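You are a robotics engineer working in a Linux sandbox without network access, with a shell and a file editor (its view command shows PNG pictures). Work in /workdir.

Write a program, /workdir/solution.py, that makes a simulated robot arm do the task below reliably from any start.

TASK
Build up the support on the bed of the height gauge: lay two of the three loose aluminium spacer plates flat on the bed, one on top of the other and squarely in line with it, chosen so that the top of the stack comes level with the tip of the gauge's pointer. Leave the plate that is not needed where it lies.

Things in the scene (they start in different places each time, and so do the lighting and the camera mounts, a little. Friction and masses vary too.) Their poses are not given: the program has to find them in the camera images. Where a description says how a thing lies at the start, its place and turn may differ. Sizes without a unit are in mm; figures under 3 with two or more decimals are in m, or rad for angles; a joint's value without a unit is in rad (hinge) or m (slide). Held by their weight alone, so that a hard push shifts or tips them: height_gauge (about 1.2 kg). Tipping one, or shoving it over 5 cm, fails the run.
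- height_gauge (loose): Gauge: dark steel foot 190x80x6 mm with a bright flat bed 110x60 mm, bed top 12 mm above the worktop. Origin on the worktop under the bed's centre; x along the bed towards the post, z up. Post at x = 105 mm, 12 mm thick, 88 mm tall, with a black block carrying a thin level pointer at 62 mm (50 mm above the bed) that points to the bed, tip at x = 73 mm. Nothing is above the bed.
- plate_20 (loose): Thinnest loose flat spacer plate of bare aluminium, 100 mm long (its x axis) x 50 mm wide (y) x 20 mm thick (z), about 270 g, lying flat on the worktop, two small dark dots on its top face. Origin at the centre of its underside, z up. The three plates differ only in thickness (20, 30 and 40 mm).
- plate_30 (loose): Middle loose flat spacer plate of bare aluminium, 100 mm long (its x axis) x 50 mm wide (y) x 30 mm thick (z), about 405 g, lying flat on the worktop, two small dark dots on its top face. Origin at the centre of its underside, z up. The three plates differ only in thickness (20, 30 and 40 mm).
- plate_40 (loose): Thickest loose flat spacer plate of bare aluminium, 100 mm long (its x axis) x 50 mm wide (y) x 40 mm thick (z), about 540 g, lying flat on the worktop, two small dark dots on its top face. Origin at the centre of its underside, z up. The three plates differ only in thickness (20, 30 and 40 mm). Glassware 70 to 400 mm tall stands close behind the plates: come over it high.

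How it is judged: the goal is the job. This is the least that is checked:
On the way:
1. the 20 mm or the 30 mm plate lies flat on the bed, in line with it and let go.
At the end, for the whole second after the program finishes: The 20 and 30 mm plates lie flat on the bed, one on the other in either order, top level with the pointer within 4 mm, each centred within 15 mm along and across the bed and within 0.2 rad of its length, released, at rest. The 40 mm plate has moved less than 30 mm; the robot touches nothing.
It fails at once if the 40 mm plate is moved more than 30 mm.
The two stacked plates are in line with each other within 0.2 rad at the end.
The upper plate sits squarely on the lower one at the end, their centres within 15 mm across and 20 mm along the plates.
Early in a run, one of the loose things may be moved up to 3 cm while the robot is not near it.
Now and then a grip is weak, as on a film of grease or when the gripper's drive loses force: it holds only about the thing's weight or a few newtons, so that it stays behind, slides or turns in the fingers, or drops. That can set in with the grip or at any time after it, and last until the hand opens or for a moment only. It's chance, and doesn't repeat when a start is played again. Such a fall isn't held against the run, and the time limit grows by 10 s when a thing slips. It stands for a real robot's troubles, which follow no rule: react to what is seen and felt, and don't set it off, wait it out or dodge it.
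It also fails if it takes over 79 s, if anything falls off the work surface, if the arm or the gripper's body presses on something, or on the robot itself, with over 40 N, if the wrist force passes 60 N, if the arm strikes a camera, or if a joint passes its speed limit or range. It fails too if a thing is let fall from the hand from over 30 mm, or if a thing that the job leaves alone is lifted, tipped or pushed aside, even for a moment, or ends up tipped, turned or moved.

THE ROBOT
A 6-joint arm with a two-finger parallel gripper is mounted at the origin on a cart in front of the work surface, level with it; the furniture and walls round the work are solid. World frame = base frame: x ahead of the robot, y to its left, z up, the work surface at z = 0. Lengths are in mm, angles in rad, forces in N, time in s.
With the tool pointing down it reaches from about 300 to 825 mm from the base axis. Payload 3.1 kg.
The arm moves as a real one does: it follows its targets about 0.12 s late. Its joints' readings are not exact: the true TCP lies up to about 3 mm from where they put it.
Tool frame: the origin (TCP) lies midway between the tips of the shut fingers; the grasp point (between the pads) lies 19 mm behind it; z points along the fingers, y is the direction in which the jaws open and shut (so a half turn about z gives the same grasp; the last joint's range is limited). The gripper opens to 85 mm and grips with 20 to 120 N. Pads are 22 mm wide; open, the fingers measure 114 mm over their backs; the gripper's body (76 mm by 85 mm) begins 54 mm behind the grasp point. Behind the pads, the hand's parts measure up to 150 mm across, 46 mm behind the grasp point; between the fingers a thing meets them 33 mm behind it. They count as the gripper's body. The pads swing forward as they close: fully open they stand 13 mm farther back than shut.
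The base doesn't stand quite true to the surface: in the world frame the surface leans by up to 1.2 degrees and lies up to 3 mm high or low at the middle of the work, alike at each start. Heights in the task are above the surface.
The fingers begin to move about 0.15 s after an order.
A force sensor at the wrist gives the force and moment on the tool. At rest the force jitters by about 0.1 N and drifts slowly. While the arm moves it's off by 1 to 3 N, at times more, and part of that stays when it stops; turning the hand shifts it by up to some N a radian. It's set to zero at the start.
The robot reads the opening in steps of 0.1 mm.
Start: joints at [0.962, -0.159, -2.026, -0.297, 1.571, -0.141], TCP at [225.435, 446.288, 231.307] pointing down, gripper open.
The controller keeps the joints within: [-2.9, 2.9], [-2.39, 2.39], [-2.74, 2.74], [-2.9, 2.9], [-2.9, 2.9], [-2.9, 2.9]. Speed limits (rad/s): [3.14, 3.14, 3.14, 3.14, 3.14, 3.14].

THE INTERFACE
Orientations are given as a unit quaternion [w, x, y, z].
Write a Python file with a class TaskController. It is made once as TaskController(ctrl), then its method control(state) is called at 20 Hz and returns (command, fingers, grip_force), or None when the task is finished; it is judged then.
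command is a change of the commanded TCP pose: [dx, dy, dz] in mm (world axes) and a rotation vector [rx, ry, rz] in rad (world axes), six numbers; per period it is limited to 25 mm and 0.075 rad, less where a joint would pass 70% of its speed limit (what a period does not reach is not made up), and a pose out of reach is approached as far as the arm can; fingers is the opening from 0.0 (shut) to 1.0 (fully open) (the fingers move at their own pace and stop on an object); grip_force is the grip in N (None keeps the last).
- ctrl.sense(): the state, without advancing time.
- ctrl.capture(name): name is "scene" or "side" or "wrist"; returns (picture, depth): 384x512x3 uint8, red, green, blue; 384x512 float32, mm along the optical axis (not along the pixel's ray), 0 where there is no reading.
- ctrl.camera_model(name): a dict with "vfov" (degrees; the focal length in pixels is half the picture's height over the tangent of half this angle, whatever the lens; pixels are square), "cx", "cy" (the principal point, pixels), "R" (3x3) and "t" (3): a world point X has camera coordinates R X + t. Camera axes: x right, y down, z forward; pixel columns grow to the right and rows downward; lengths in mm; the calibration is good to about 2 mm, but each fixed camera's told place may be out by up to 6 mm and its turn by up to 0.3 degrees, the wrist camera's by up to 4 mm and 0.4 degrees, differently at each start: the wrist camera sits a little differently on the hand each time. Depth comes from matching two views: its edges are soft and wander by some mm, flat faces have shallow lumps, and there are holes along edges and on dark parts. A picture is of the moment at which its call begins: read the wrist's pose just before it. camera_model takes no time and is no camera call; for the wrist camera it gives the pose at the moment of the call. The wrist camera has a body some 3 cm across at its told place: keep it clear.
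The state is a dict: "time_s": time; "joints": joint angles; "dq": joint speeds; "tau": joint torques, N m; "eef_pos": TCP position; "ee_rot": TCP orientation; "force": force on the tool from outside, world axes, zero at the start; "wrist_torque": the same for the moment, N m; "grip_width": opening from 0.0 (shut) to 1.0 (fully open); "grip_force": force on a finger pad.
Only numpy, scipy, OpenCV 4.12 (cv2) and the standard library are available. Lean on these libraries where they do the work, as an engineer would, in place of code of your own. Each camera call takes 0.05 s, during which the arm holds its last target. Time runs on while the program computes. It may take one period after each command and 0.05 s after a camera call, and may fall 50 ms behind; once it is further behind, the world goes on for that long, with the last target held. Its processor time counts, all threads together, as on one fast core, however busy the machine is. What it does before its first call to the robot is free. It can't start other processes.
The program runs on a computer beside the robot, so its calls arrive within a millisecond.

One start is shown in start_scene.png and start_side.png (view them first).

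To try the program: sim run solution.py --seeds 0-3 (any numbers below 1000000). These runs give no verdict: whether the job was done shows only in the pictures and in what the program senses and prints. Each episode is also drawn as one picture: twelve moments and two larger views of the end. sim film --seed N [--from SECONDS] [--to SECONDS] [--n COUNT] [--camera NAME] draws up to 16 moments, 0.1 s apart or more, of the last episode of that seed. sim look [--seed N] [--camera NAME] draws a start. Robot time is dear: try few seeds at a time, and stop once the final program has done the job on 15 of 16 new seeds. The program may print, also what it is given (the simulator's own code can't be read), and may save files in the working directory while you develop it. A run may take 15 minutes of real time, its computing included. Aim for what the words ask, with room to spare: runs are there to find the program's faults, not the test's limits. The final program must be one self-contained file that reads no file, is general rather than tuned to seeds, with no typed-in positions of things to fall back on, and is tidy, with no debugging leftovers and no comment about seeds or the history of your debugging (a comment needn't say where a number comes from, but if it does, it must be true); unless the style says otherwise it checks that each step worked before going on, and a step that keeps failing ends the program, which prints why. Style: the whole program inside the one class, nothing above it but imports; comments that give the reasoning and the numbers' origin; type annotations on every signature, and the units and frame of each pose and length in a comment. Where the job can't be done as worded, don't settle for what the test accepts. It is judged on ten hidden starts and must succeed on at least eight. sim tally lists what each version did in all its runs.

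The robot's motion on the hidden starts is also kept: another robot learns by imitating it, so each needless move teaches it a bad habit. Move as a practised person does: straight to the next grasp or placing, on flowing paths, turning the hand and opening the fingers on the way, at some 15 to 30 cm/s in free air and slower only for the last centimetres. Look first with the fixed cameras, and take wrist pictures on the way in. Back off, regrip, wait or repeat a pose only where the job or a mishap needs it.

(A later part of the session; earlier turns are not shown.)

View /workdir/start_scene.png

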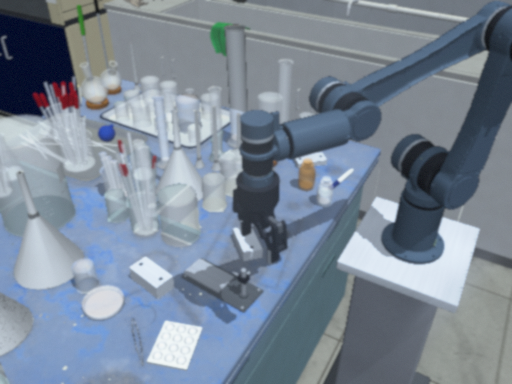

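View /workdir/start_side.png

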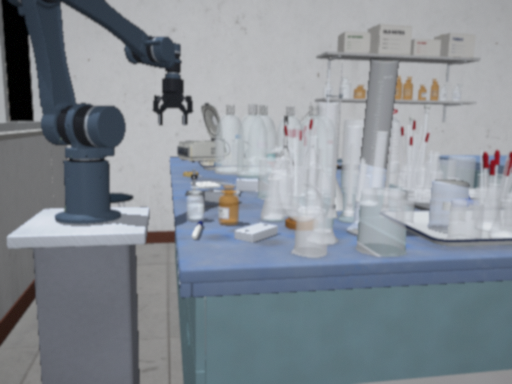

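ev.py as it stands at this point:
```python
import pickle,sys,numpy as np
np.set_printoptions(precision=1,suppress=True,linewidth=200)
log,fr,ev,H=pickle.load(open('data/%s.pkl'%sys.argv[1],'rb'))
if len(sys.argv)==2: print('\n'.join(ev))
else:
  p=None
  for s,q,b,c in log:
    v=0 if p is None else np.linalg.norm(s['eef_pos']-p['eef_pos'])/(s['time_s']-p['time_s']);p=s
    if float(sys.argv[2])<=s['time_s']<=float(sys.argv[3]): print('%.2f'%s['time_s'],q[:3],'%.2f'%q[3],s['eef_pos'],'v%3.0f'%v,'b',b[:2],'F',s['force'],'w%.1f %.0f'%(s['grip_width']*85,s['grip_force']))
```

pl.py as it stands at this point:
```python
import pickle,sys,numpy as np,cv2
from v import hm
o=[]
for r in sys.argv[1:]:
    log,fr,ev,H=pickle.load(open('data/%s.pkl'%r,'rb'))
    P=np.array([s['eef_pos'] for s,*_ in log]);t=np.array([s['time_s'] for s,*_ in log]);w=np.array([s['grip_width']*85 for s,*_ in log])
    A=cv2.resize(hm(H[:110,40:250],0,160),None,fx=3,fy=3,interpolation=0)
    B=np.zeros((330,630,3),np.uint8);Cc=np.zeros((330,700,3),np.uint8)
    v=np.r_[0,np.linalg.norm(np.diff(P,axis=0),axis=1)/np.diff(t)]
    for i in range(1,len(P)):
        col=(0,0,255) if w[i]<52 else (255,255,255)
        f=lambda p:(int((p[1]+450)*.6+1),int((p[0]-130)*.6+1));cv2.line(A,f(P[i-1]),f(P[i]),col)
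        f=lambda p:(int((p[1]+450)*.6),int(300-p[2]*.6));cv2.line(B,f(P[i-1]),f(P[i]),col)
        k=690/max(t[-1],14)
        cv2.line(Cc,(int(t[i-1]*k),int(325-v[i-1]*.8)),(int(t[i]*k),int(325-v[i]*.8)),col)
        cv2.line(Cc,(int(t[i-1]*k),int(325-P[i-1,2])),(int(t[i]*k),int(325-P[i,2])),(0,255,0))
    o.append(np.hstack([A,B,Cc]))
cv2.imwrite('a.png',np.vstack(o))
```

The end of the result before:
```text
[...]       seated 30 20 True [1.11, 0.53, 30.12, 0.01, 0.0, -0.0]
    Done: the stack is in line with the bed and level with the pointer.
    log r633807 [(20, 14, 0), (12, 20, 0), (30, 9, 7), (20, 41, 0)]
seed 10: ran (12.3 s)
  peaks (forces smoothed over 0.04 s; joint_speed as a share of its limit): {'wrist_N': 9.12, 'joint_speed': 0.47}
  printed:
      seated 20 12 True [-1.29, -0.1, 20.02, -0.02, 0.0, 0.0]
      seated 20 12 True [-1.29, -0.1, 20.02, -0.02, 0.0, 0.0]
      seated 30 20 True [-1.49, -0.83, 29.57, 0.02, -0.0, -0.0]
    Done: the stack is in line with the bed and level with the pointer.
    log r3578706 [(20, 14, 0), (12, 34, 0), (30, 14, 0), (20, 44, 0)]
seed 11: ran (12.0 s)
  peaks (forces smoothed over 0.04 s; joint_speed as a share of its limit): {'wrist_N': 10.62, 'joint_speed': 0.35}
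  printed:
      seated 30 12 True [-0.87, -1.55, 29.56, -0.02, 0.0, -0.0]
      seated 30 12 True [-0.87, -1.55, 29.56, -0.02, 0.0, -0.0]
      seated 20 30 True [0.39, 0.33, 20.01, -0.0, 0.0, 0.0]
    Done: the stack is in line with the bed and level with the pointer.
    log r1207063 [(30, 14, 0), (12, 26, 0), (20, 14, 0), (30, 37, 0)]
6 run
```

```bash
cd /workdir; for r in r7308791 r2900444 r8285842; do echo $r; python3 ev.py $r | cut -c1-200 ; done; python3 pl.py r8285842 r7308791 r2900444 r633807; cp a.png b.png;  OMP_NUM_THREADS=1 python3 rp.py r7308791
```

View /workdir/b.png

View /workdir/a.png

```text
r7308791
0.10 look(None) 142ms @[220. 445. 226.] 12E h11.9 [392.21, 434.63, 3.02] | 20E h19.8 [451.04, 221.29, 2.37]
     goal [429.38, 242.34, 9.65, 2.37, 0.01, 0.01] room 4.7 open 72 pen 21.0
0.86 look(20) 26ms @[299. 371. 179.] 12E h12.0 [391.39, 432.6, 3.02] | 20E h20.1 [450.01, 218.05, 2.37] | 30c h29.2 [400.0, -265.0, 2.88]
     goal [435.53, 232.08, 9.81, 2.37, 0.01, 0.01] room 5.6 open 72 pen 14.0
1.31 look(20) 29ms @[379. 289. 122.] 12E h11.9 [389.81, 430.34, 3.02] | 20E h19.9 [449.07, 217.75, 2.36] | 30c h29.7 [400.0, -265.0, 2.88]
     goal [427.73, 239.03, 8.85, 2.36, 0.01, 0.01] room 11.8 open 72 pen 21.0
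1.66 look(20) 49ms @[425. 241.  65.] 12E h12.8 [388.65, 429.74, 3.03] | 20E h19.9 [448.18, 216.35, 2.36] | 30c h30.5 [400.0, -265.0, 2.88]
     goal [426.74, 237.51, 8.02, 2.36, 0.01, 0.01] room 13.4 open 72 pen 21.0
     goal [360.64, 432.98, 23.83, 3.03, 0.01, 0.0] room 24.9 open 66 pen 0.0
3.31 look(12) 37ms @[388. 342. 101.] 12E h11.9 [390.93, 430.55, 3.02] | 30c h31.3 [400.0, -265.0, 2.88] held [-28.4, -0.35, 13.98, 0.01, -0.0, -0.01]
     goal [362.84, 433.92, 24.39, 3.01, 0.01, -0.0] room 24.8 open 66 pen 0.0
3.71 look(12) 46ms @[360. 425.  69.] 12E h11.7 [392.28, 430.87, 3.01] | 30c h32.4 [400.0, -265.0, 2.88] held [-28.48, -0.97, 14.0, 0.02, -0.0, -0.0]
     goal [364.04, 434.12, 24.43, 2.99, 0.01, 0.0] room 27.4 open 66 pen 0.0
4.66 look(20) 41ms @[364. 434.  23.] 12E h12.0 [392.28, 430.87, 3.01] | 20E h31.9 [391.38, 430.79, 3.0] | 30c h32.6 [400.0, -265.0, 2.88]
     goal [399.72, -264.79, 6.1, -0.26, 0.01, 0.01] room 17.6 open 72 pen 0.0
6.86 look(30) 38ms @[389. -18. 121.] 12E h14.7 [392.28, 430.87, 3.01] | 20E h34.6 [391.38, 430.79, 3.0] | 30E h29.8 [449.34, 96.37, 0.91]
     goal [455.11, 104.35, 5.98, 0.91, 0.0, 0.01] room -0.6 open 72 pen 7.0
7.76 look(30) 26ms @[429.   2. 139.] 12E h14.2 [392.28, 430.87, 3.01] | 20E h34.1 [391.38, 430.79, 3.0] | 30E h30.0 [450.63, 96.28, 0.91]
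     goal [456.43, 104.25, 6.23, 0.91, 0.0, 0.01] room -0.5 open 72 pen 7.0
8.61 look(30) 40ms @[461. 103.  60.] 12E h14.2 [392.28, 430.87, 3.01] | 20E h34.1 [391.38, 430.79, 3.0] | 30E h29.9 [451.85, 97.39, 0.91]
     goal [457.69, 105.37, 6.22, 0.91, 0.0, 0.01] room 0.4 open 72 pen 7.0
     goal [403.78, 428.87, 46.03, -0.14, 0.0, -0.0] room 54.5 open 66 pen 0.0
10.81 look(20) 37ms @[416. 334. 122.] 12E h11.9 [392.28, 430.87, 3.01] | 20E h31.9 [391.87, 429.85, 3.01] held [-13.06, 0.44, 21.87, -0.02, -0.0, 0.0]
     goal [404.93, 427.84, 46.3, -0.11, 0.01, 0.01] room 52.6 open 66 pen 0.0
11.16 look(20) 35ms @[404. 410.  95.] 12E h12.0 [392.28, 430.87, 3.01] | 20E h32.0 [392.67, 430.4, 3.02] held [-13.17, 0.06, 21.86, 0.01, -0.0, 0.0]
     goal [405.9, 428.57, 46.32, -0.13, 0.01, 0.01] room 52.5 open 66 pen 0.0
12.91 look(30) 37ms @[405. 428. 125.] 12E h11.9 [392.28, 430.87, 3.01] | 20E h31.9 [392.67, 430.4, 3.02] | 30E h61.9 [395.58, 431.08, -0.14]
r2900444
0.10 look(None) 148ms @[220. 445. 226.] 12E h11.9 [447.29, 460.02, -2.98] | 20E h19.9 [412.53, 328.44, 2.34] | 40E h39.9 [385.4, 166.67, 2.96]
     goal [412.43, 328.6, 10.16, 2.34, 0.01, 0.01] room 14.3 open 72 pen 0.0
0.82 look(20) 49ms @[294. 402. 179.] 12E h12.0 [447.28, 459.01, -2.98] | 20E h20.0 [429.4, 332.02, 2.33] | 30c h30.3 [385.0, -250.0, 1.83] | 40E h40.4 [382.11, 166.19, 2.9]
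     goal [443.07, 317.66, 9.45, 2.33, 0.01, 0.01] room 4.9 open 72 pen 14.0
1.27 look(20) 30ms @[389. 345. 111.] 12E h12.0 [447.04, 457.31, -2.99] | 20E h20.0 [428.68, 330.96, 2.33] | 30c h31.5 [385.0, -250.0, 1.83] | 40E h41.4 [382.11, 166.19, 2.9]
     goal [428.59, 331.12, 8.73, 2.33, 0.01, 0.01] room 14.4 open 72 pen 0.0
1.57 look(20) 48ms @[431. 321.  54.] 12E h12.0 [446.61, 456.82, -2.99] | 20E h20.0 [428.54, 330.04, 2.34] | 30c h32.2 [385.0, -250.0, 1.83] | 40E h42.0 [382.11, 166.19, 2.9]
     goal [428.44, 330.2, 8.17, 2.34, 0.01, 0.01] room 14.4 open 72 pen 0.0
     goal [444.65, 456.49, 22.58, 3.29, 0.01, 0.01] room 29.0 open 66 pen 0.0
3.08 look(12) 48ms @[434. 390.  99.] 12E h11.9 [448.0, 457.46, -2.99] | 30c h33.3 [385.0, -250.0, 1.83] | 40E h42.4 [382.11, 166.19, 2.9] held [-2.82, 1.32, 14.6, -0.01, -0.0, 0.01]
     goal [444.95, 458.22, 22.81, 3.31, 0.01, 0.01] room 30.4 open 66 pen 0.0
3.48 look(12) 33ms @[440. 448.  67.] 12E h12.3 [448.0, 457.46, -2.99] | 30c h34.3 [385.0, -250.0, 1.83] | 40E h42.9 [382.11, 166.19, 2.9] held [-2.58, 1.4, 14.56, -0.01, 0.0, 0.01]
     goal [445.18, 458.34, 22.84, 3.31, 0.01, 0.01] room 29.7 open 66 pen 0.0
4.38 look(20) 30ms @[446. 459.  23.] 12E h12.4 [448.0, 457.46, -2.99] | 20E h32.0 [447.81, 457.83, -2.99] | 30c h34.4 [385.0, -250.0, 1.83] | 40E h43.0 [382.11, 166.19, 2.9]
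     goal [384.83, -249.75, 4.85, 1.83, 0.01, 0.01] room 21.2 open 72 pen 0.0
6.62 look(30) 26ms @[411.  -4. 121.] 12E h12.9 [448.0, 457.46, -2.99] | 20E h32.5 [447.81, 457.83, -2.99] | 30c h30.6 [385.0, -250.0, 1.83] | 40E h39.9 [381.72, 161.1, 2.93]
     goal [384.83, -249.75, 4.85, 1.83, 0.01, 0.01] room 15.0 open 72 pen 0.0
7.08 look(30) 25ms @[ 396. -119.  119.] 12E h14.1 [448.0, 457.46, -2.99] | 20E h33.6 [447.81, 457.83, -2.99] | 30E h29.9 [384.68, -230.84, 2.23] | 40E h40.6 [381.72, 161.1, 2.93]
     goal [384.45, -230.7, 4.17, -0.91, 0.01, 0.01] room 14.3 open 72 pen 0.0
9.38 look(30) 40ms @[ 387. -232.   85.] 12E h16.5 [448.0, 457.46, -2.99] | 20E h36.1 [447.81, 457.83, -2.99] | 30E h30.0 [384.19, -230.76, 2.25] | 40E h42.1 [381.72, 161.1, 2.93]
     goal [383.8, -230.67, 3.53, -0.89, 0.0, 0.02] room 14.4 open 72 pen 0.0
9.57 look(30) 33ms @[ 387. -236.   64.] 12E h16.4 [448.0, 457.46, -2.99] | 20E h36.0 [447.81, 457.83, -2.99] | 30E h30.0 [384.08, -230.89, 2.25] | 40E h42.1 [381.72, 161.1, 2.93]
     goal [383.68, -230.79, 3.4, -0.89, 0.0, 0.02] room 14.4 open 72 pen 0.0
     goal [451.15, 458.29, 44.05, 0.15, 0.02, 0.0] room 57.5 open 66 pen 0.0
13.28 look(20) 112ms @[438. 353. 121.] 12E h12.4 [448.0, 457.46, -2.99] | 20E h32.0 [447.14, 458.45, -2.98] | 40E h40.0 [384.54, 165.37, 2.94] held [-3.53, 1.04, 22.64, -0.01, -0.0, 0.01]
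     goal [450.99, 457.99, 44.35, 0.17, 0.01, 0.0] room 51.1 open 66 pen 0.0
13.68 look(20) 66ms @[444. 443.  91.] 12E h12.3 [448.0, 457.46, -2.99] | 20E h31.9 [447.43, 459.97, -3.0] | 40E h40.2 [384.54, 165.37, 2.94] held [-3.6, 0.62, 22.57, -0.0, -0.0, 0.01]
     goal [451.3, 459.86, 44.42, 0.15, 0.01, 0.0] room 51.0 open 66 pen 0.0
15.32 look(30) 35ms @[451. 460. 126.] 12E h12.3 [448.0, 457.46, -2.99] | 20E h31.9 [447.43, 459.97, -3.0] | 30E h62.0 [447.69, 461.72, 0.14] | 40E h40.1 [384.54, 165.37, 2.94]
r8285842
0.10 look(None) 158ms @[220. 445. 226.] 12E h12.0 [432.41, 405.45, 3.09] | 20E h20.0 [386.75, 263.33, 2.36]
     goal [386.55, 263.52, 10.1, 2.36, 0.01, 0.01] room 14.4 open 72 pen 0.0
0.81 look(20) 27ms @[283. 378. 177.] 12E h12.1 [432.03, 404.87, 3.09] | 20E h19.5 [385.36, 263.01, 2.37] | 30c h27.8 [365.0, -330.0, 1.31]
     goal [385.16, 263.19, 10.12, 2.37, 0.01, 0.01] room 13.4 open 72 pen 0.0
1.21 look(20) 40ms @[346. 308. 118.] 12E h12.0 [430.95, 404.27, 3.09] | 20E h20.1 [384.84, 262.15, 2.36] | 30c h26.4 [365.0, -330.0, 1.31]
     goal [384.68, 262.24, 10.64, 2.36, 0.01, 0.01] room 14.5 open 72 pen 0.0
1.51 look(20) 38ms @[379. 269.  60.] 12E h12.0 [430.17, 404.14, 3.09] | 20E h20.0 [384.05, 262.42, 2.36] | 30c h26.2 [365.0, -330.0, 1.31]
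     goal [383.9, 262.5, 10.22, 2.36, 0.01, 0.01] room 14.4 open 72 pen 0.0
     goal [429.32, 404.19, 23.7, 3.09, 0.01, 0.01] room 35.2 open 66 pen 0.0
2.86 look(12) 45ms @[402. 311.  99.] 12E h12.0 [430.32, 404.55, 3.09] | 30c h26.3 [365.0, -330.0, 1.31] held [-1.53, -1.91, 14.65, 0.02, -0.0, -0.0]
     goal [428.7, 402.73, 23.9, 3.07, 0.01, 0.01] room 35.8 open 66 pen 0.0
3.21 look(12) 48ms @[422. 385.  72.] 12E h11.9 [430.98, 404.79, 3.1] | 30c h27.0 [365.0, -330.0, 1.31] held [-1.27, -1.85, 14.57, 0.01, -0.0, -0.0]
     goal [429.67, 402.98, 23.97, 3.09, 0.01, 0.01] room 35.6 open 66 pen 0.0
4.16 look(20) 30ms @[429. 403.  23.] 12E h12.0 [430.98, 404.79, 3.1] | 20E h32.1 [431.25, 404.86, 3.1] | 30c h27.2 [365.0, -330.0, 1.31]
     goal [364.68, -329.71, 3.64, 1.31, 0.01, 0.01] room 9.2 open 72 pen 0.0
6.41 look(30) 29ms @[388. -80. 122.] 12E h15.1 [430.98, 404.79, 3.1] | 20E h35.2 [431.25, 404.86, 3.1] | 30c h26.8 [365.0, -330.0, 1.31]
     goal [364.68, -329.71, 3.64, 1.31, 0.01, 0.01] room 8.9 open 72 pen 0.0
6.81 look(30) 42ms @[ 377. -184.  106.] 12E h16.0 [430.98, 404.79, 3.1] | 20E h36.1 [431.25, 404.86, 3.1] | 30E h30.0 [365.78, -319.97, 1.19]
     goal [365.38, -319.91, 5.92, 1.19, 0.0, 0.02] room 14.5 open 72 pen 0.0
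7.56 look(30) 27ms @[ 366. -325.   65.] 12E h16.4 [430.98, 404.79, 3.1] | 20E h36.5 [431.25, 404.86, 3.1] | 30E h30.1 [364.09, -320.98, 1.2]
     goal [363.63, -320.88, 4.59, 1.2, 0.0, 0.02] room 14.5 open 72 pen 0.0
     goal [427.79, 404.88, 45.72, -0.04, 0.0, 0.01] room 51.5 open 66 pen 0.0
11.26 look(20) 53ms @[414. 306. 121.] 12E h11.4 [430.98, 404.79, 3.1] | 20E h32.0 [432.48, 401.02, 3.09] | 40E h40.1 [429.91, 109.34, 0.18] held [3.83, -1.65, 15.92, 0.02, -0.0, 0.01]
     goal [429.13, 402.74, 53.2, -0.07, 0.01, -0.0] room 50.3 open 66 pen 0.0
11.66 look(20) 36ms @[422. 393.  96.] 12E h11.8 [430.98, 404.79, 3.1] | 20E h32.4 [432.74, 400.45, 3.11] | 40E h40.8 [429.91, 109.34, 0.18] held [4.11, -1.51, 15.93, 0.0, -0.0, 0.01]
     goal [429.05, 401.9, 53.18, -0.03, 0.01, -0.0] room 49.3 open 66 pen 0.0
13.31 look(30) 77ms @[428. 401. 125.] 12E h11.8 [430.98, 404.79, 3.1] | 20E h32.5 [432.74, 400.45, 3.11] | 30E h62.1 [433.62, 401.19, -0.03] | 40E h40.8 [429.91, 109.34, 0.18]
r7308791
  0.86 20 True [435.53 232.08   9.81   2.37   0.01   0.01] room 5.6 open 72 pen 14.0
       0 2.37 [14.551 14.551  0.191 -0.009 23.557 68.396] [-16.355 -68.191 108.531]
       -10 2.37 [14.551 14.551  0.191 -0.009 23.46  66.191] [ -6.355 -68.191 108.531]
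       10 2.37 [14.551 14.551  0.445  1.824 23.663 73.455] [-12.603 -68.445  70.86 ]
       -20 2.37 [11.604 14.551  0.191 -0.009 23.46  66.191] [  3.645 -68.191 108.531]
       20 2.37 [14.551 14.551  5.603  5.603 23.768 77.658] [-22.603 -68.445  70.86 ]
  1.31 20 True [427.73 239.03   8.85   2.36   0.01   0.01] room 11.8 open 72 pen 21.0
  1.66 20 True [426.74 237.51   8.02   2.36   0.01   0.01] room 13.4 open 72 pen 21.0
  3.31 12 True [390.95 430.51  23.36   3.02   0.01   0.  ] room 33.7 open 66 pen 0.0
  3.71 12 True [392.3  430.83  23.35   3.01   0.01   0.  ] room 34.5 open 66 pen 0.0
  6.86 30 True [455.11 104.35   5.98   0.91   0.     0.01] room -0.6 open 72 pen 7.0
       0 0.91 [14.145 13.314 -1.472 -1.672 18.593 52.711] [-13.329 -66.528 112.933]
       -10 0.91 [14.145 13.314 -2.292 -2.492 21.708 52.711] [-10.296 -65.708 105.227]
       10 0.91 [14.145 13.733 -0.358 -0.558  8.593 52.711] [-16.21  -67.642  95.08 ]
       -20 0.91 [14.145 13.314 -2.292 -2.492 21.708 52.711] [ -0.296 -65.708 105.227]
       20 0.91 [14.145 14.145  1.362  1.162  2.537 52.711] [-12.235 -69.362 103.476]
  7.76 30 True [456.43 104.25   6.23   0.91   0.     0.01] room -0.5 open 72 pen 7.0
       0 0.91 [14.338 13.246 -2.544 -2.744 18.151 52.905] [-13.657 -65.456 112.811]
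       -10 0.91 [14.338 13.246 -3.027 -3.227 20.973 52.905] [-10.503 -64.973  81.031]
       10 0.91 [14.338 13.246 -0.456 -0.456  8.151 52.905] [-16.544 -66.548  94.958]
       -20 0.91 [14.338 13.246 -3.027 -3.227 20.973 52.905] [ -0.503 -64.973  81.031]
       20 0.91 [14.338 12.538  0.711  2.905  2.082 52.905] [-12.327 -68.711  61.033]
  8.61 30 True [457.69 105.37   6.22   0.91   0.     0.01] room 0.4 open 72 pen 7.0
       0 0.91 [14.245 12.926 -1.767 -1.876  8.647 52.528] [ -8.138 -66.324  95.018]
       -10 0.91 [14.245 12.926 -3.272 -3.472 17.769 52.528] [-12.11  -64.728  81.091]
       10 0.91 [14.245 12.926  0.459  1.138  1.327 52.528] [ -3.955 -68.459  61.092]
       -20 0.91 [14.245 12.926 -3.272 -3.472 20.728 52.528] [ -2.11  -64.728  81.091]
       20 0.91 [14.245 10.908  0.459  2.707 -1.746 52.528] [ 35.468 -42.254  89.754]
  10.81 20 True [405.18 427.9   46.29  -0.13   0.01   0.01] room 52.7 open 66 pen 0.0
  11.16 20 True [405.86 428.72  46.33  -0.13   0.01   0.01] room 52.4 open 66 pen 0.0
```

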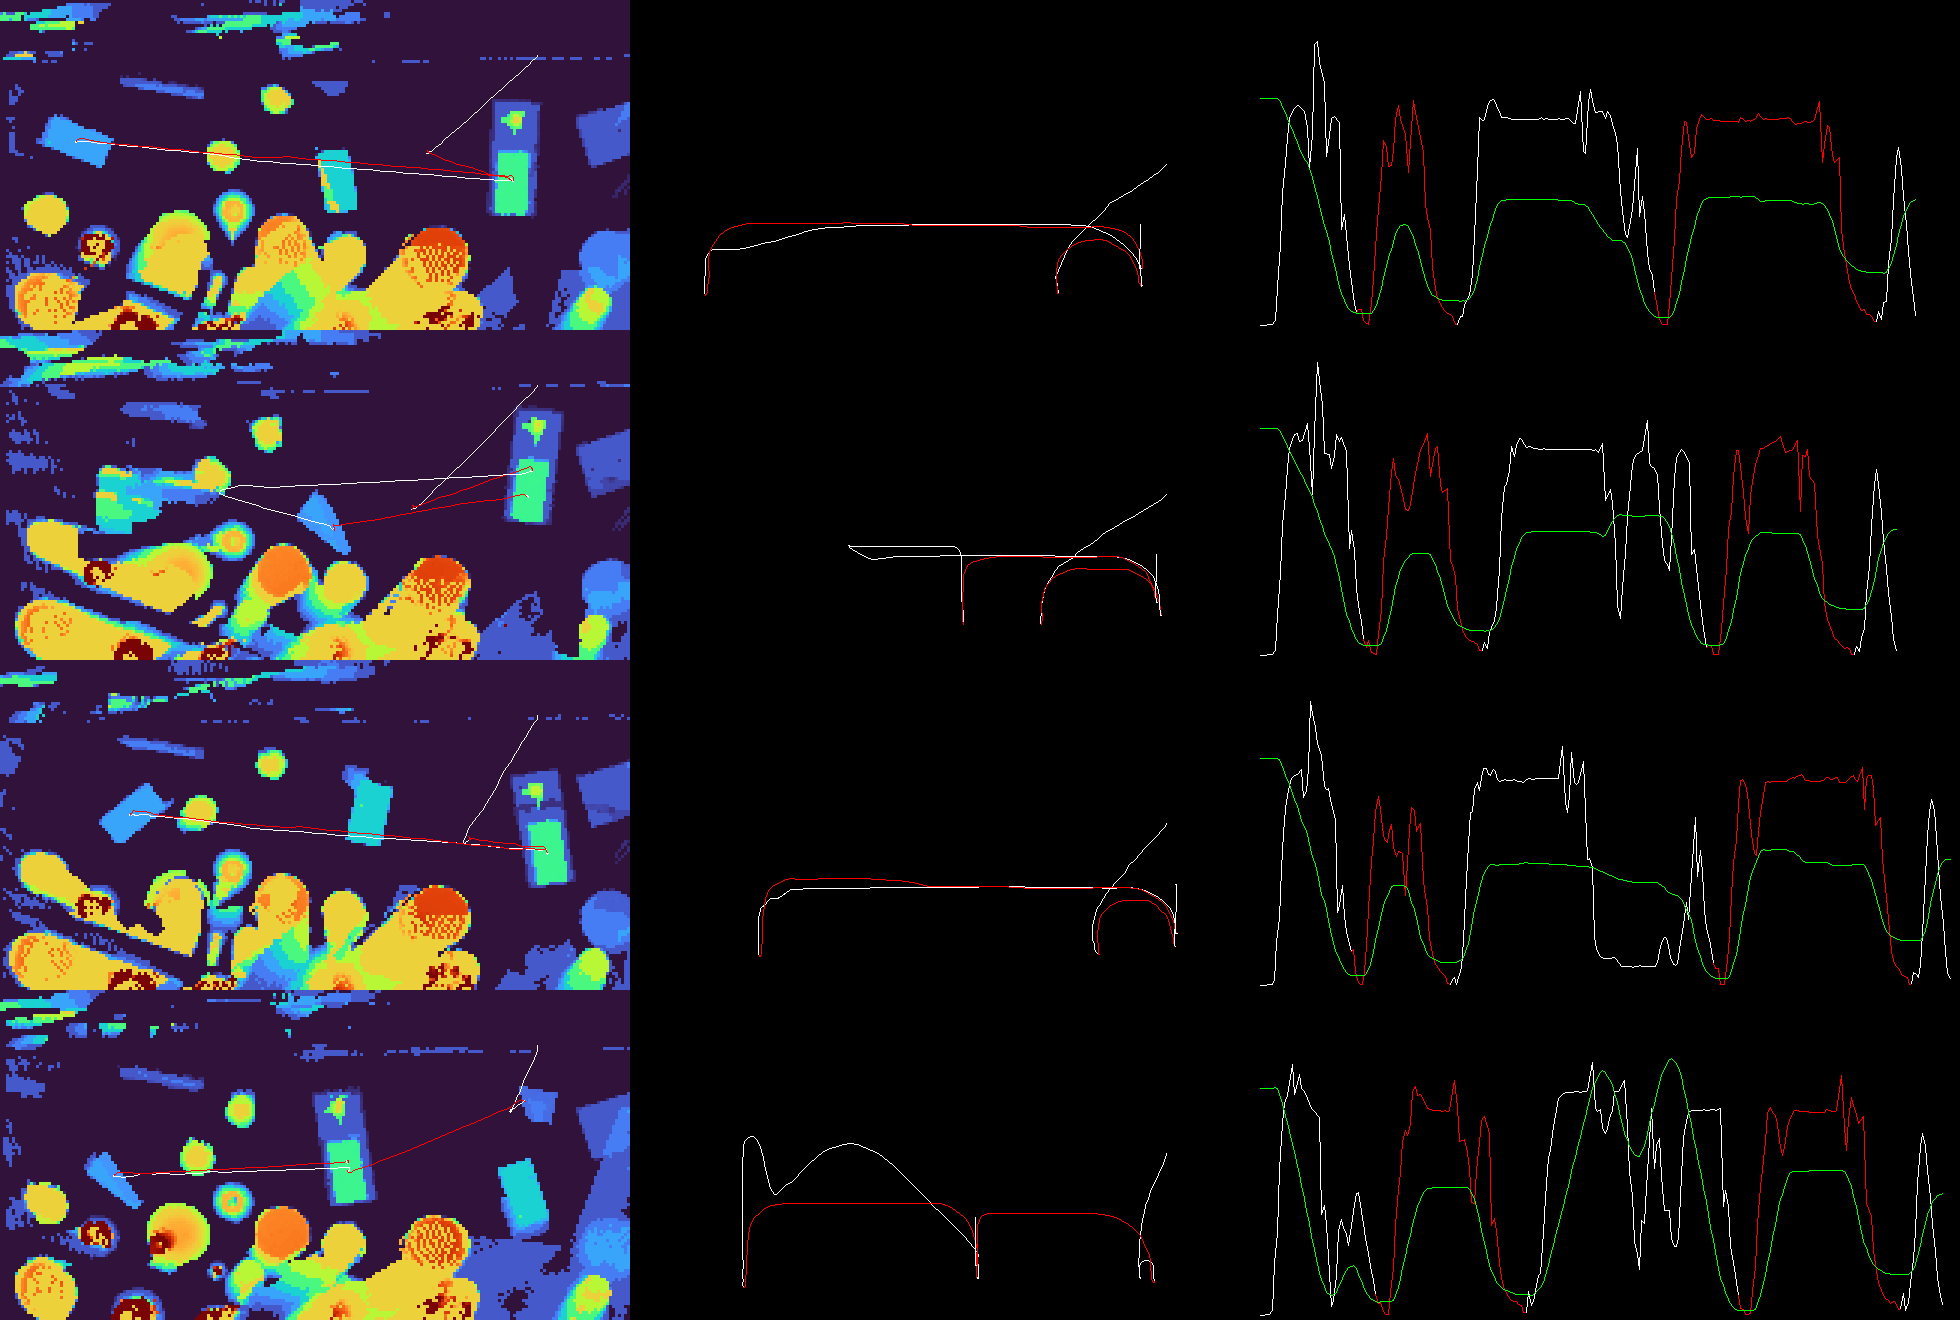

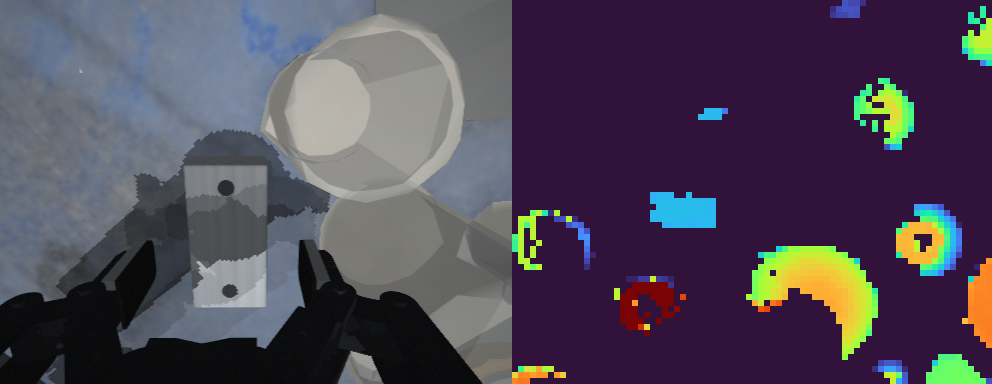

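```bash
cd /workdir; python3 ev.py r633807 | cut -c1-170; python3 ev.py r633807 1 2.8; cat > st.py <<'E'
import pickle,glob,numpy as np
for f in sorted(glob.glob('data/r*.pkl')):
    log=pickle.load(open(f,'rb'))[0];out=[]
    for i in range(1,len(log)):
        if log[i][3] and log[i][3][1]==0 and log[i-1][3][1]>0:
            g=log[i+4][1];y=np.array([-np.sin(g[3]),np.cos(g[3])])
            j=i
            while log[j][0]['eef_pos'][2]<g[2]+24:j-=1
            out.append([round(float((log[k][0]['eef_pos'][:2]-g[:2])@y),1) for k in (j,j+2,i+6)])
    print(f,out)
E
python3 st.py
```

```text
0.10 look(None) 117ms @[220. 445. 226.] 12c h11.9 [431.24, 135.84, -2.98] | 20E h19.9 [329.38, 402.94, 1.37] | 40E h39.9 [466.93, 423.03, 0.31]
     goal [329.27, 403.19, 11.93, 1.37, 0.02, 0.01] room 14.3 open 72 pen 0.0
0.55 look(20) 31ms @[260. 431. 192.] 12E h12.3 [430.99, 135.64, -3.01] | 20E h20.0 [329.39, 401.99, 1.38] | 30c h30.1 [435.0, -265.0, 1.05] | 40E h40.0 [466.44, 422.94, 0
     goal [329.28, 402.23, 11.7, 1.38, 0.01, 0.01] room 14.3 open 72 pen 0.0
1.10 look(20) 35ms @[332. 400.  66.] 12E h13.1 [430.99, 135.64, -3.01] | 20E h19.9 [315.58, 420.3, 1.38] | 30c h30.6 [435.0, -265.0, 1.05] | 40E h39.9 [465.77, 421.48, 0.
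     goal [315.46, 420.53, 11.18, 1.38, 0.01, 0.01] room 14.3 open 72 pen 0.0
     goal [434.05, 135.99, 21.14, 0.14, 0.02, 0.0] room 37.6 open 66 pen 0.0
3.85 look(12) 47ms @[395. 229. 127.] 12E h12.0 [429.4, 129.89, -2.99] | 30c h27.7 [435.0, -265.0, 1.05] | 40E h40.1 [465.84, 416.87, 0.29] held [-3.13, -2.23, 14.01, 0.0,
     goal [432.26, 132.49, 21.52, 0.14, 0.01, 0.0] room 31.4 open 66 pen 0.0
4.55 look(12) 28ms @[433. 129.  72.] 12E h12.5 [427.12, 128.19, -2.99] | 30c h27.1 [435.0, -265.0, 1.05] | 40E h41.4 [465.84, 416.87, 0.29] held [-2.51, -1.99, 13.99, -0.
     goal [429.36, 130.49, 21.54, 0.16, 0.01, 0.0] room 20.5 open 66 pen 0.0
5.55 look(20) 42ms @[429. 130.  20.] 12E h12.8 [427.12, 128.19, -2.99] | 20E h31.9 [428.41, 126.99, 0.15] | 30c h27.4 [435.0, -265.0, 1.05] | 40E h41.6 [465.84, 416.87, 0
     goal [434.83, -264.6, 1.09, 1.05, 0.02, 0.01] room 5.4 open 72 pen 0.0
6.65 look(30) 34ms @[430. -11. 207.] 12E h12.3 [427.12, 128.19, -2.99] | 20E h31.9 [428.9, 125.24, 0.16] | 30E h29.9 [446.87, -250.24, 0.94] | 40E h41.1 [465.84, 416.87, 
     goal [434.83, -266.13, 4.09, 0.94, 0.01, 0.01] room 8.6 open 72 pen 14.0
7.30 look(30) 25ms @[ 436. -159.  203.] 12E h12.8 [427.12, 128.19, -2.99] | 20E h32.4 [428.9, 125.24, 0.16] | 30E h30.0 [445.12, -250.61, 0.95] | 40E h41.8 [465.84, 416.8
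     goal [439.04, -258.52, 3.68, 0.95, 0.01, 0.01] room 6.3 open 72 pen 7.0
7.85 look(30) 38ms @[ 435. -218.  176.] 12E h13.0 [427.12, 128.19, -2.99] | 20E h32.7 [428.9, 125.24, 0.16] | 30E h29.9 [443.83, -250.88, 0.94] | 40E h42.0 [465.84, 416.8
     goal [437.73, -258.78, 3.29, 0.94, 0.01, 0.01] room 7.3 open 72 pen 7.0
9.25 look(30) 24ms @[ 439. -262.   62.] 12E h13.6 [427.12, 128.19, -2.99] | 20E h33.2 [428.9, 125.24, 0.16] | 30E h30.0 [443.35, -250.61, 0.92] | 40E h42.5 [465.84, 416.8
     goal [437.06, -258.39, 2.76, 0.92, 0.01, 0.01] room 8.7 open 72 pen 7.0
     goal [416.57, 123.17, 40.67, 0.16, 0.0, 0.01] room 39.3 open 66 pen 0.0
11.70 look(20) 83ms @[421.  26. 144.] 12E h12.3 [427.12, 128.19, -2.99] | 20E h32.0 [428.88, 125.54, 0.15] | 40E h41.2 [465.84, 416.87, 0.29] held [12.4, -1.53, 24.22, -0
     goal [416.46, 125.17, 41.02, 0.15, 0.01, 0.0] room 39.8 open 66 pen 0.0
12.15 look(20) 89ms @[415. 121.  98.] 12E h12.2 [427.12, 128.19, -2.99] | 20E h31.9 [428.88, 125.54, 0.15] | 40E h41.0 [465.84, 416.87, 0.29] held [12.51, -2.09, 24.21, 0
     goal [416.27, 125.89, 41.04, 0.14, 0.01, 0.0] room 41.0 open 66 pen 0.0
13.85 look(30) 47ms @[414. 126. 121.] 12E h12.1 [427.12, 128.19, -2.99] | 20E h31.8 [428.88, 125.54, 0.15] | 30E h61.9 [430.07, 126.01, 0.15] | 40E h40.9 [465.84, 416.87,
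1.00 [329.3 402.2  49.6] 1.38 [329.3 400.5  91.3] v264 b [0. 0.] F [ 1.  -0.5 -1. ] w71.9 0
1.05 [329.3 402.2  34.5] 1.38 [331.  399.8  78.6] v258 b [0. 0.] F [ 0.2 -0.3  0.4] w71.9 0
1.10 [329.3 402.2  24.3] 1.38 [331.7 399.5  65.9] v254 b [0. 0.] F [-0.5 -0.8  0.5] w71.9 0
1.20 [329.3 402.2  19.8] 1.38 [330.8 398.   41.3] v247 b [0. 0.] F [-1.3 -1.3 -2.5] w71.9 0
1.25 [329.3 402.2  17.6] 1.38 [331.6 399.2  35.2] v126 b [0. 0.] F [0.  0.5 0.5] w71.9 0
1.30 [329.3 402.2  17.6] 1.38 [331.3 399.5  28.4] v137 b [0. 0.] F [ 0.7  0.7 -1.1] w71.9 0
1.35 [329.3 402.2  19.9] 1.38 [330.5 399.2  22.7] v114 b [0. 0.] F [ 0.4 -0.3 -1.5] w71.9 0
1.40 [329.3 402.2  24.4] 1.38 [330.3 399.7  20.2] v 52 b [0. 0.] F [ 0.1  0.1 -1. ] w71.9 0
1.45 [329.3 402.2  31.1] 1.38 [330.3 400.1  19.8] v 10 b [0. 0.] F [-0.2 -0.1 -0.8] w71.9 0
1.50 [329.3 402.2  39.2] 1.38 [330.4 400.5  20.6] v 18 b [0. 0.] F [ 0.8  1.  -0.2] w71.9 0
1.55 [329.3 402.2  45.5] 1.38 [329.6 400.   22.9] v 50 b [0. 0.] F [ 0.5 -0.5 -1.5] w71.9 0
1.60 [327.9 404.   50.2] 1.38 [329.1 399.6  28.1] v104 b [0. 0.] F [ 0.3 -0.8 -0.4] w71.9 0
1.65 [325.2 407.6  52.6] 1.38 [328.4 399.1  34. ] v119 b [0. 0.] F [-0.5 -0.9  0.7] w71.9 0
1.70 [321.2 412.9  52.7] 1.38 [327.8 399.1  39.4] v110 b [0. 0.] F [ 0.1 -0.7  0.5] w71.9 0
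1.75 [318.3 416.8  50.7] 1.38 [327.3 400.5  44.2] v101 b [0. 0.] F [ 0.6 -1.3  0.1] w71.9 0
1.80 [316.3 419.4  46.3] 1.38 [326.3 403.3  47.4] v 87 b [0. 0.] F [ 0.5 -1.3  0.8] w71.9 0
1.85 [315.5 420.5  39.7] 1.38 [323.6 408.   48.9] v112 b [0. 0.] F [ 0.5 -0.7 -0.1] w71.9 0
1.90 [315.5 420.5  31.6] 1.38 [319.9 413.3  49.4] v130 b [0. 0.] F [ 0.8 -0.1  1.4] w71.9 0
1.95 [315.5 420.5  25.2] 1.38 [315.2 418.4  46.2] v152 b [0. 0.] F [ 0.5 -0.9  0.3] w71.9 0
2.00 [315.5 420.5  20.3] 1.38 [311.7 422.2  40.5] v154 b [0. 0.] F [ 0.7 -0.6  0.1] w71.9 0
2.05 [315.5 420.5  16.5] 1.38 [313.  421.9  34.1] v129 b [0. 0.] F [ 0.6 -0.2 -0.1] w71.9 0
2.10 [315.5 420.5  13.6] 1.38 [313.9 422.   28.5] v115 b [0. 0.] F [ 0.8 -0.1 -1. ] w71.9 0
2.15 [315.5 420.5  11.4] 1.38 [314.  422.6  23.7] v 96 b [0. 0.] F [ 0.4  0.3 -0.4] w71.9 0
2.20 [315.5 420.5  11.2] 1.38 [314.  423.2  19.9] v 77 b [0. 0.] F [ 0.4  0.5 -0.1] w71.9 0
2.25 [315.5 420.5  11.2] 1.38 [314.1 423.6  16.9] v 61 b [0. 0.] F [0.  0.7 0.3] w71.9 0
2.30 [315.5 420.5  11.2] 1.38 [314.3 423.5  14.8] v 43 b [0. 0.] F [ 0.  -0.1 -0.4] w66.3 0
2.35 [315.5 420.5  11.2] 1.38 [314.  423.5  13.5] v 26 b [0. 0.] F [ 0.1 -0.  -0.2] w59.2 0
2.40 [315.5 420.5  11.2] 1.38 [313.9 423.3  12.9] v 14 b [0. 0.] F [0.3 0.1 0.1] w51.8 0
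2.45 [315.5 420.5  11.2] 1.38 [313.8 424.   13.2] v 16 b [0. 0.] F [ 1.1  1.6 -0.4] w48.9 32
2.50 [315.5 420.5  13.4] 1.38 [313.8 423.9  13. ] v  4 b [0. 0.] F [-2.3 -1.7  7.3] w48.9 33
2.55 [315.5 420.5  17.9] 1.38 [313.8 423.9  13.1] v  1 b [0. 0.] F [-0.2  1.   3.7] w48.9 33
2.60 [315.5 420.5  24.7] 1.38 [313.8 423.9  13.1] v  1 b [0. 0.] F [-1.   1.3  5.1] w48.9 33
2.65 [315.5 420.5  33.7] 1.38 [313.7 422.6  13.2] v 28 b [0. 0.] F [ 0.9  1.  -1.8] w48.9 32
2.70 [315.5 420.5  44.9] 1.38 [312.7 420.1  14.4] v 58 b [0. 0.] F [-0.5 -0.7 -5.1] w48.9 32
2.75 [315.5 420.5  57.7] 1.38 [312.6 419.4  19.9] v111 b [0. 0.] F [ 0.6  0.3 -3.6] w48.9 32
2.80 [316.3 418.5  68.2] 1.37 [312.1 418.6  27.7] v157 b [0. 0.] F [ 1.3  0.1 -2.6] w48.9 32
data/r1207063.pkl [[-3.4, -3.7, 0.1], [-5.1, -5.6, -2.2]]
data/r2458582.pkl [[-0.4, 1.6, -0.1], [-0.1, -0.9, -0.8]]
data/r2900444.pkl [[3.2, -0.2, -0.2], [-1.0, -1.3, -1.4]]
data/r3578706.pkl [[6.7, 5.1, 0.8], [-0.0, -0.2, -0.6]]
data/r3780323.pkl [[-4.7, -5.9, 0.9], [-2.1, -2.6, -0.6]]
data/r4568182.pkl [[-2.6, -3.8, -0.1], [-1.2, -0.9, -0.7]]
data/r633807.pkl [[4.0, 1.8, 2.1], [-3.3, -2.2, -1.5]]
data/r7308791.pkl [[0.4, 2.1, 0.8], [-1.9, -2.6, -2.8]]
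data/r8285842.pkl [[2.2, 0.8, -0.1], [-4.2, -3.0, -1.1]]
data/r8355604.pkl [[-3.0, -3.1, -0.6], [1.7, 0.3, 0.2]]
data/r9188061.pkl [[1.1, 0.9, 0.2], [-4.3, -2.4, -1.2]]
```

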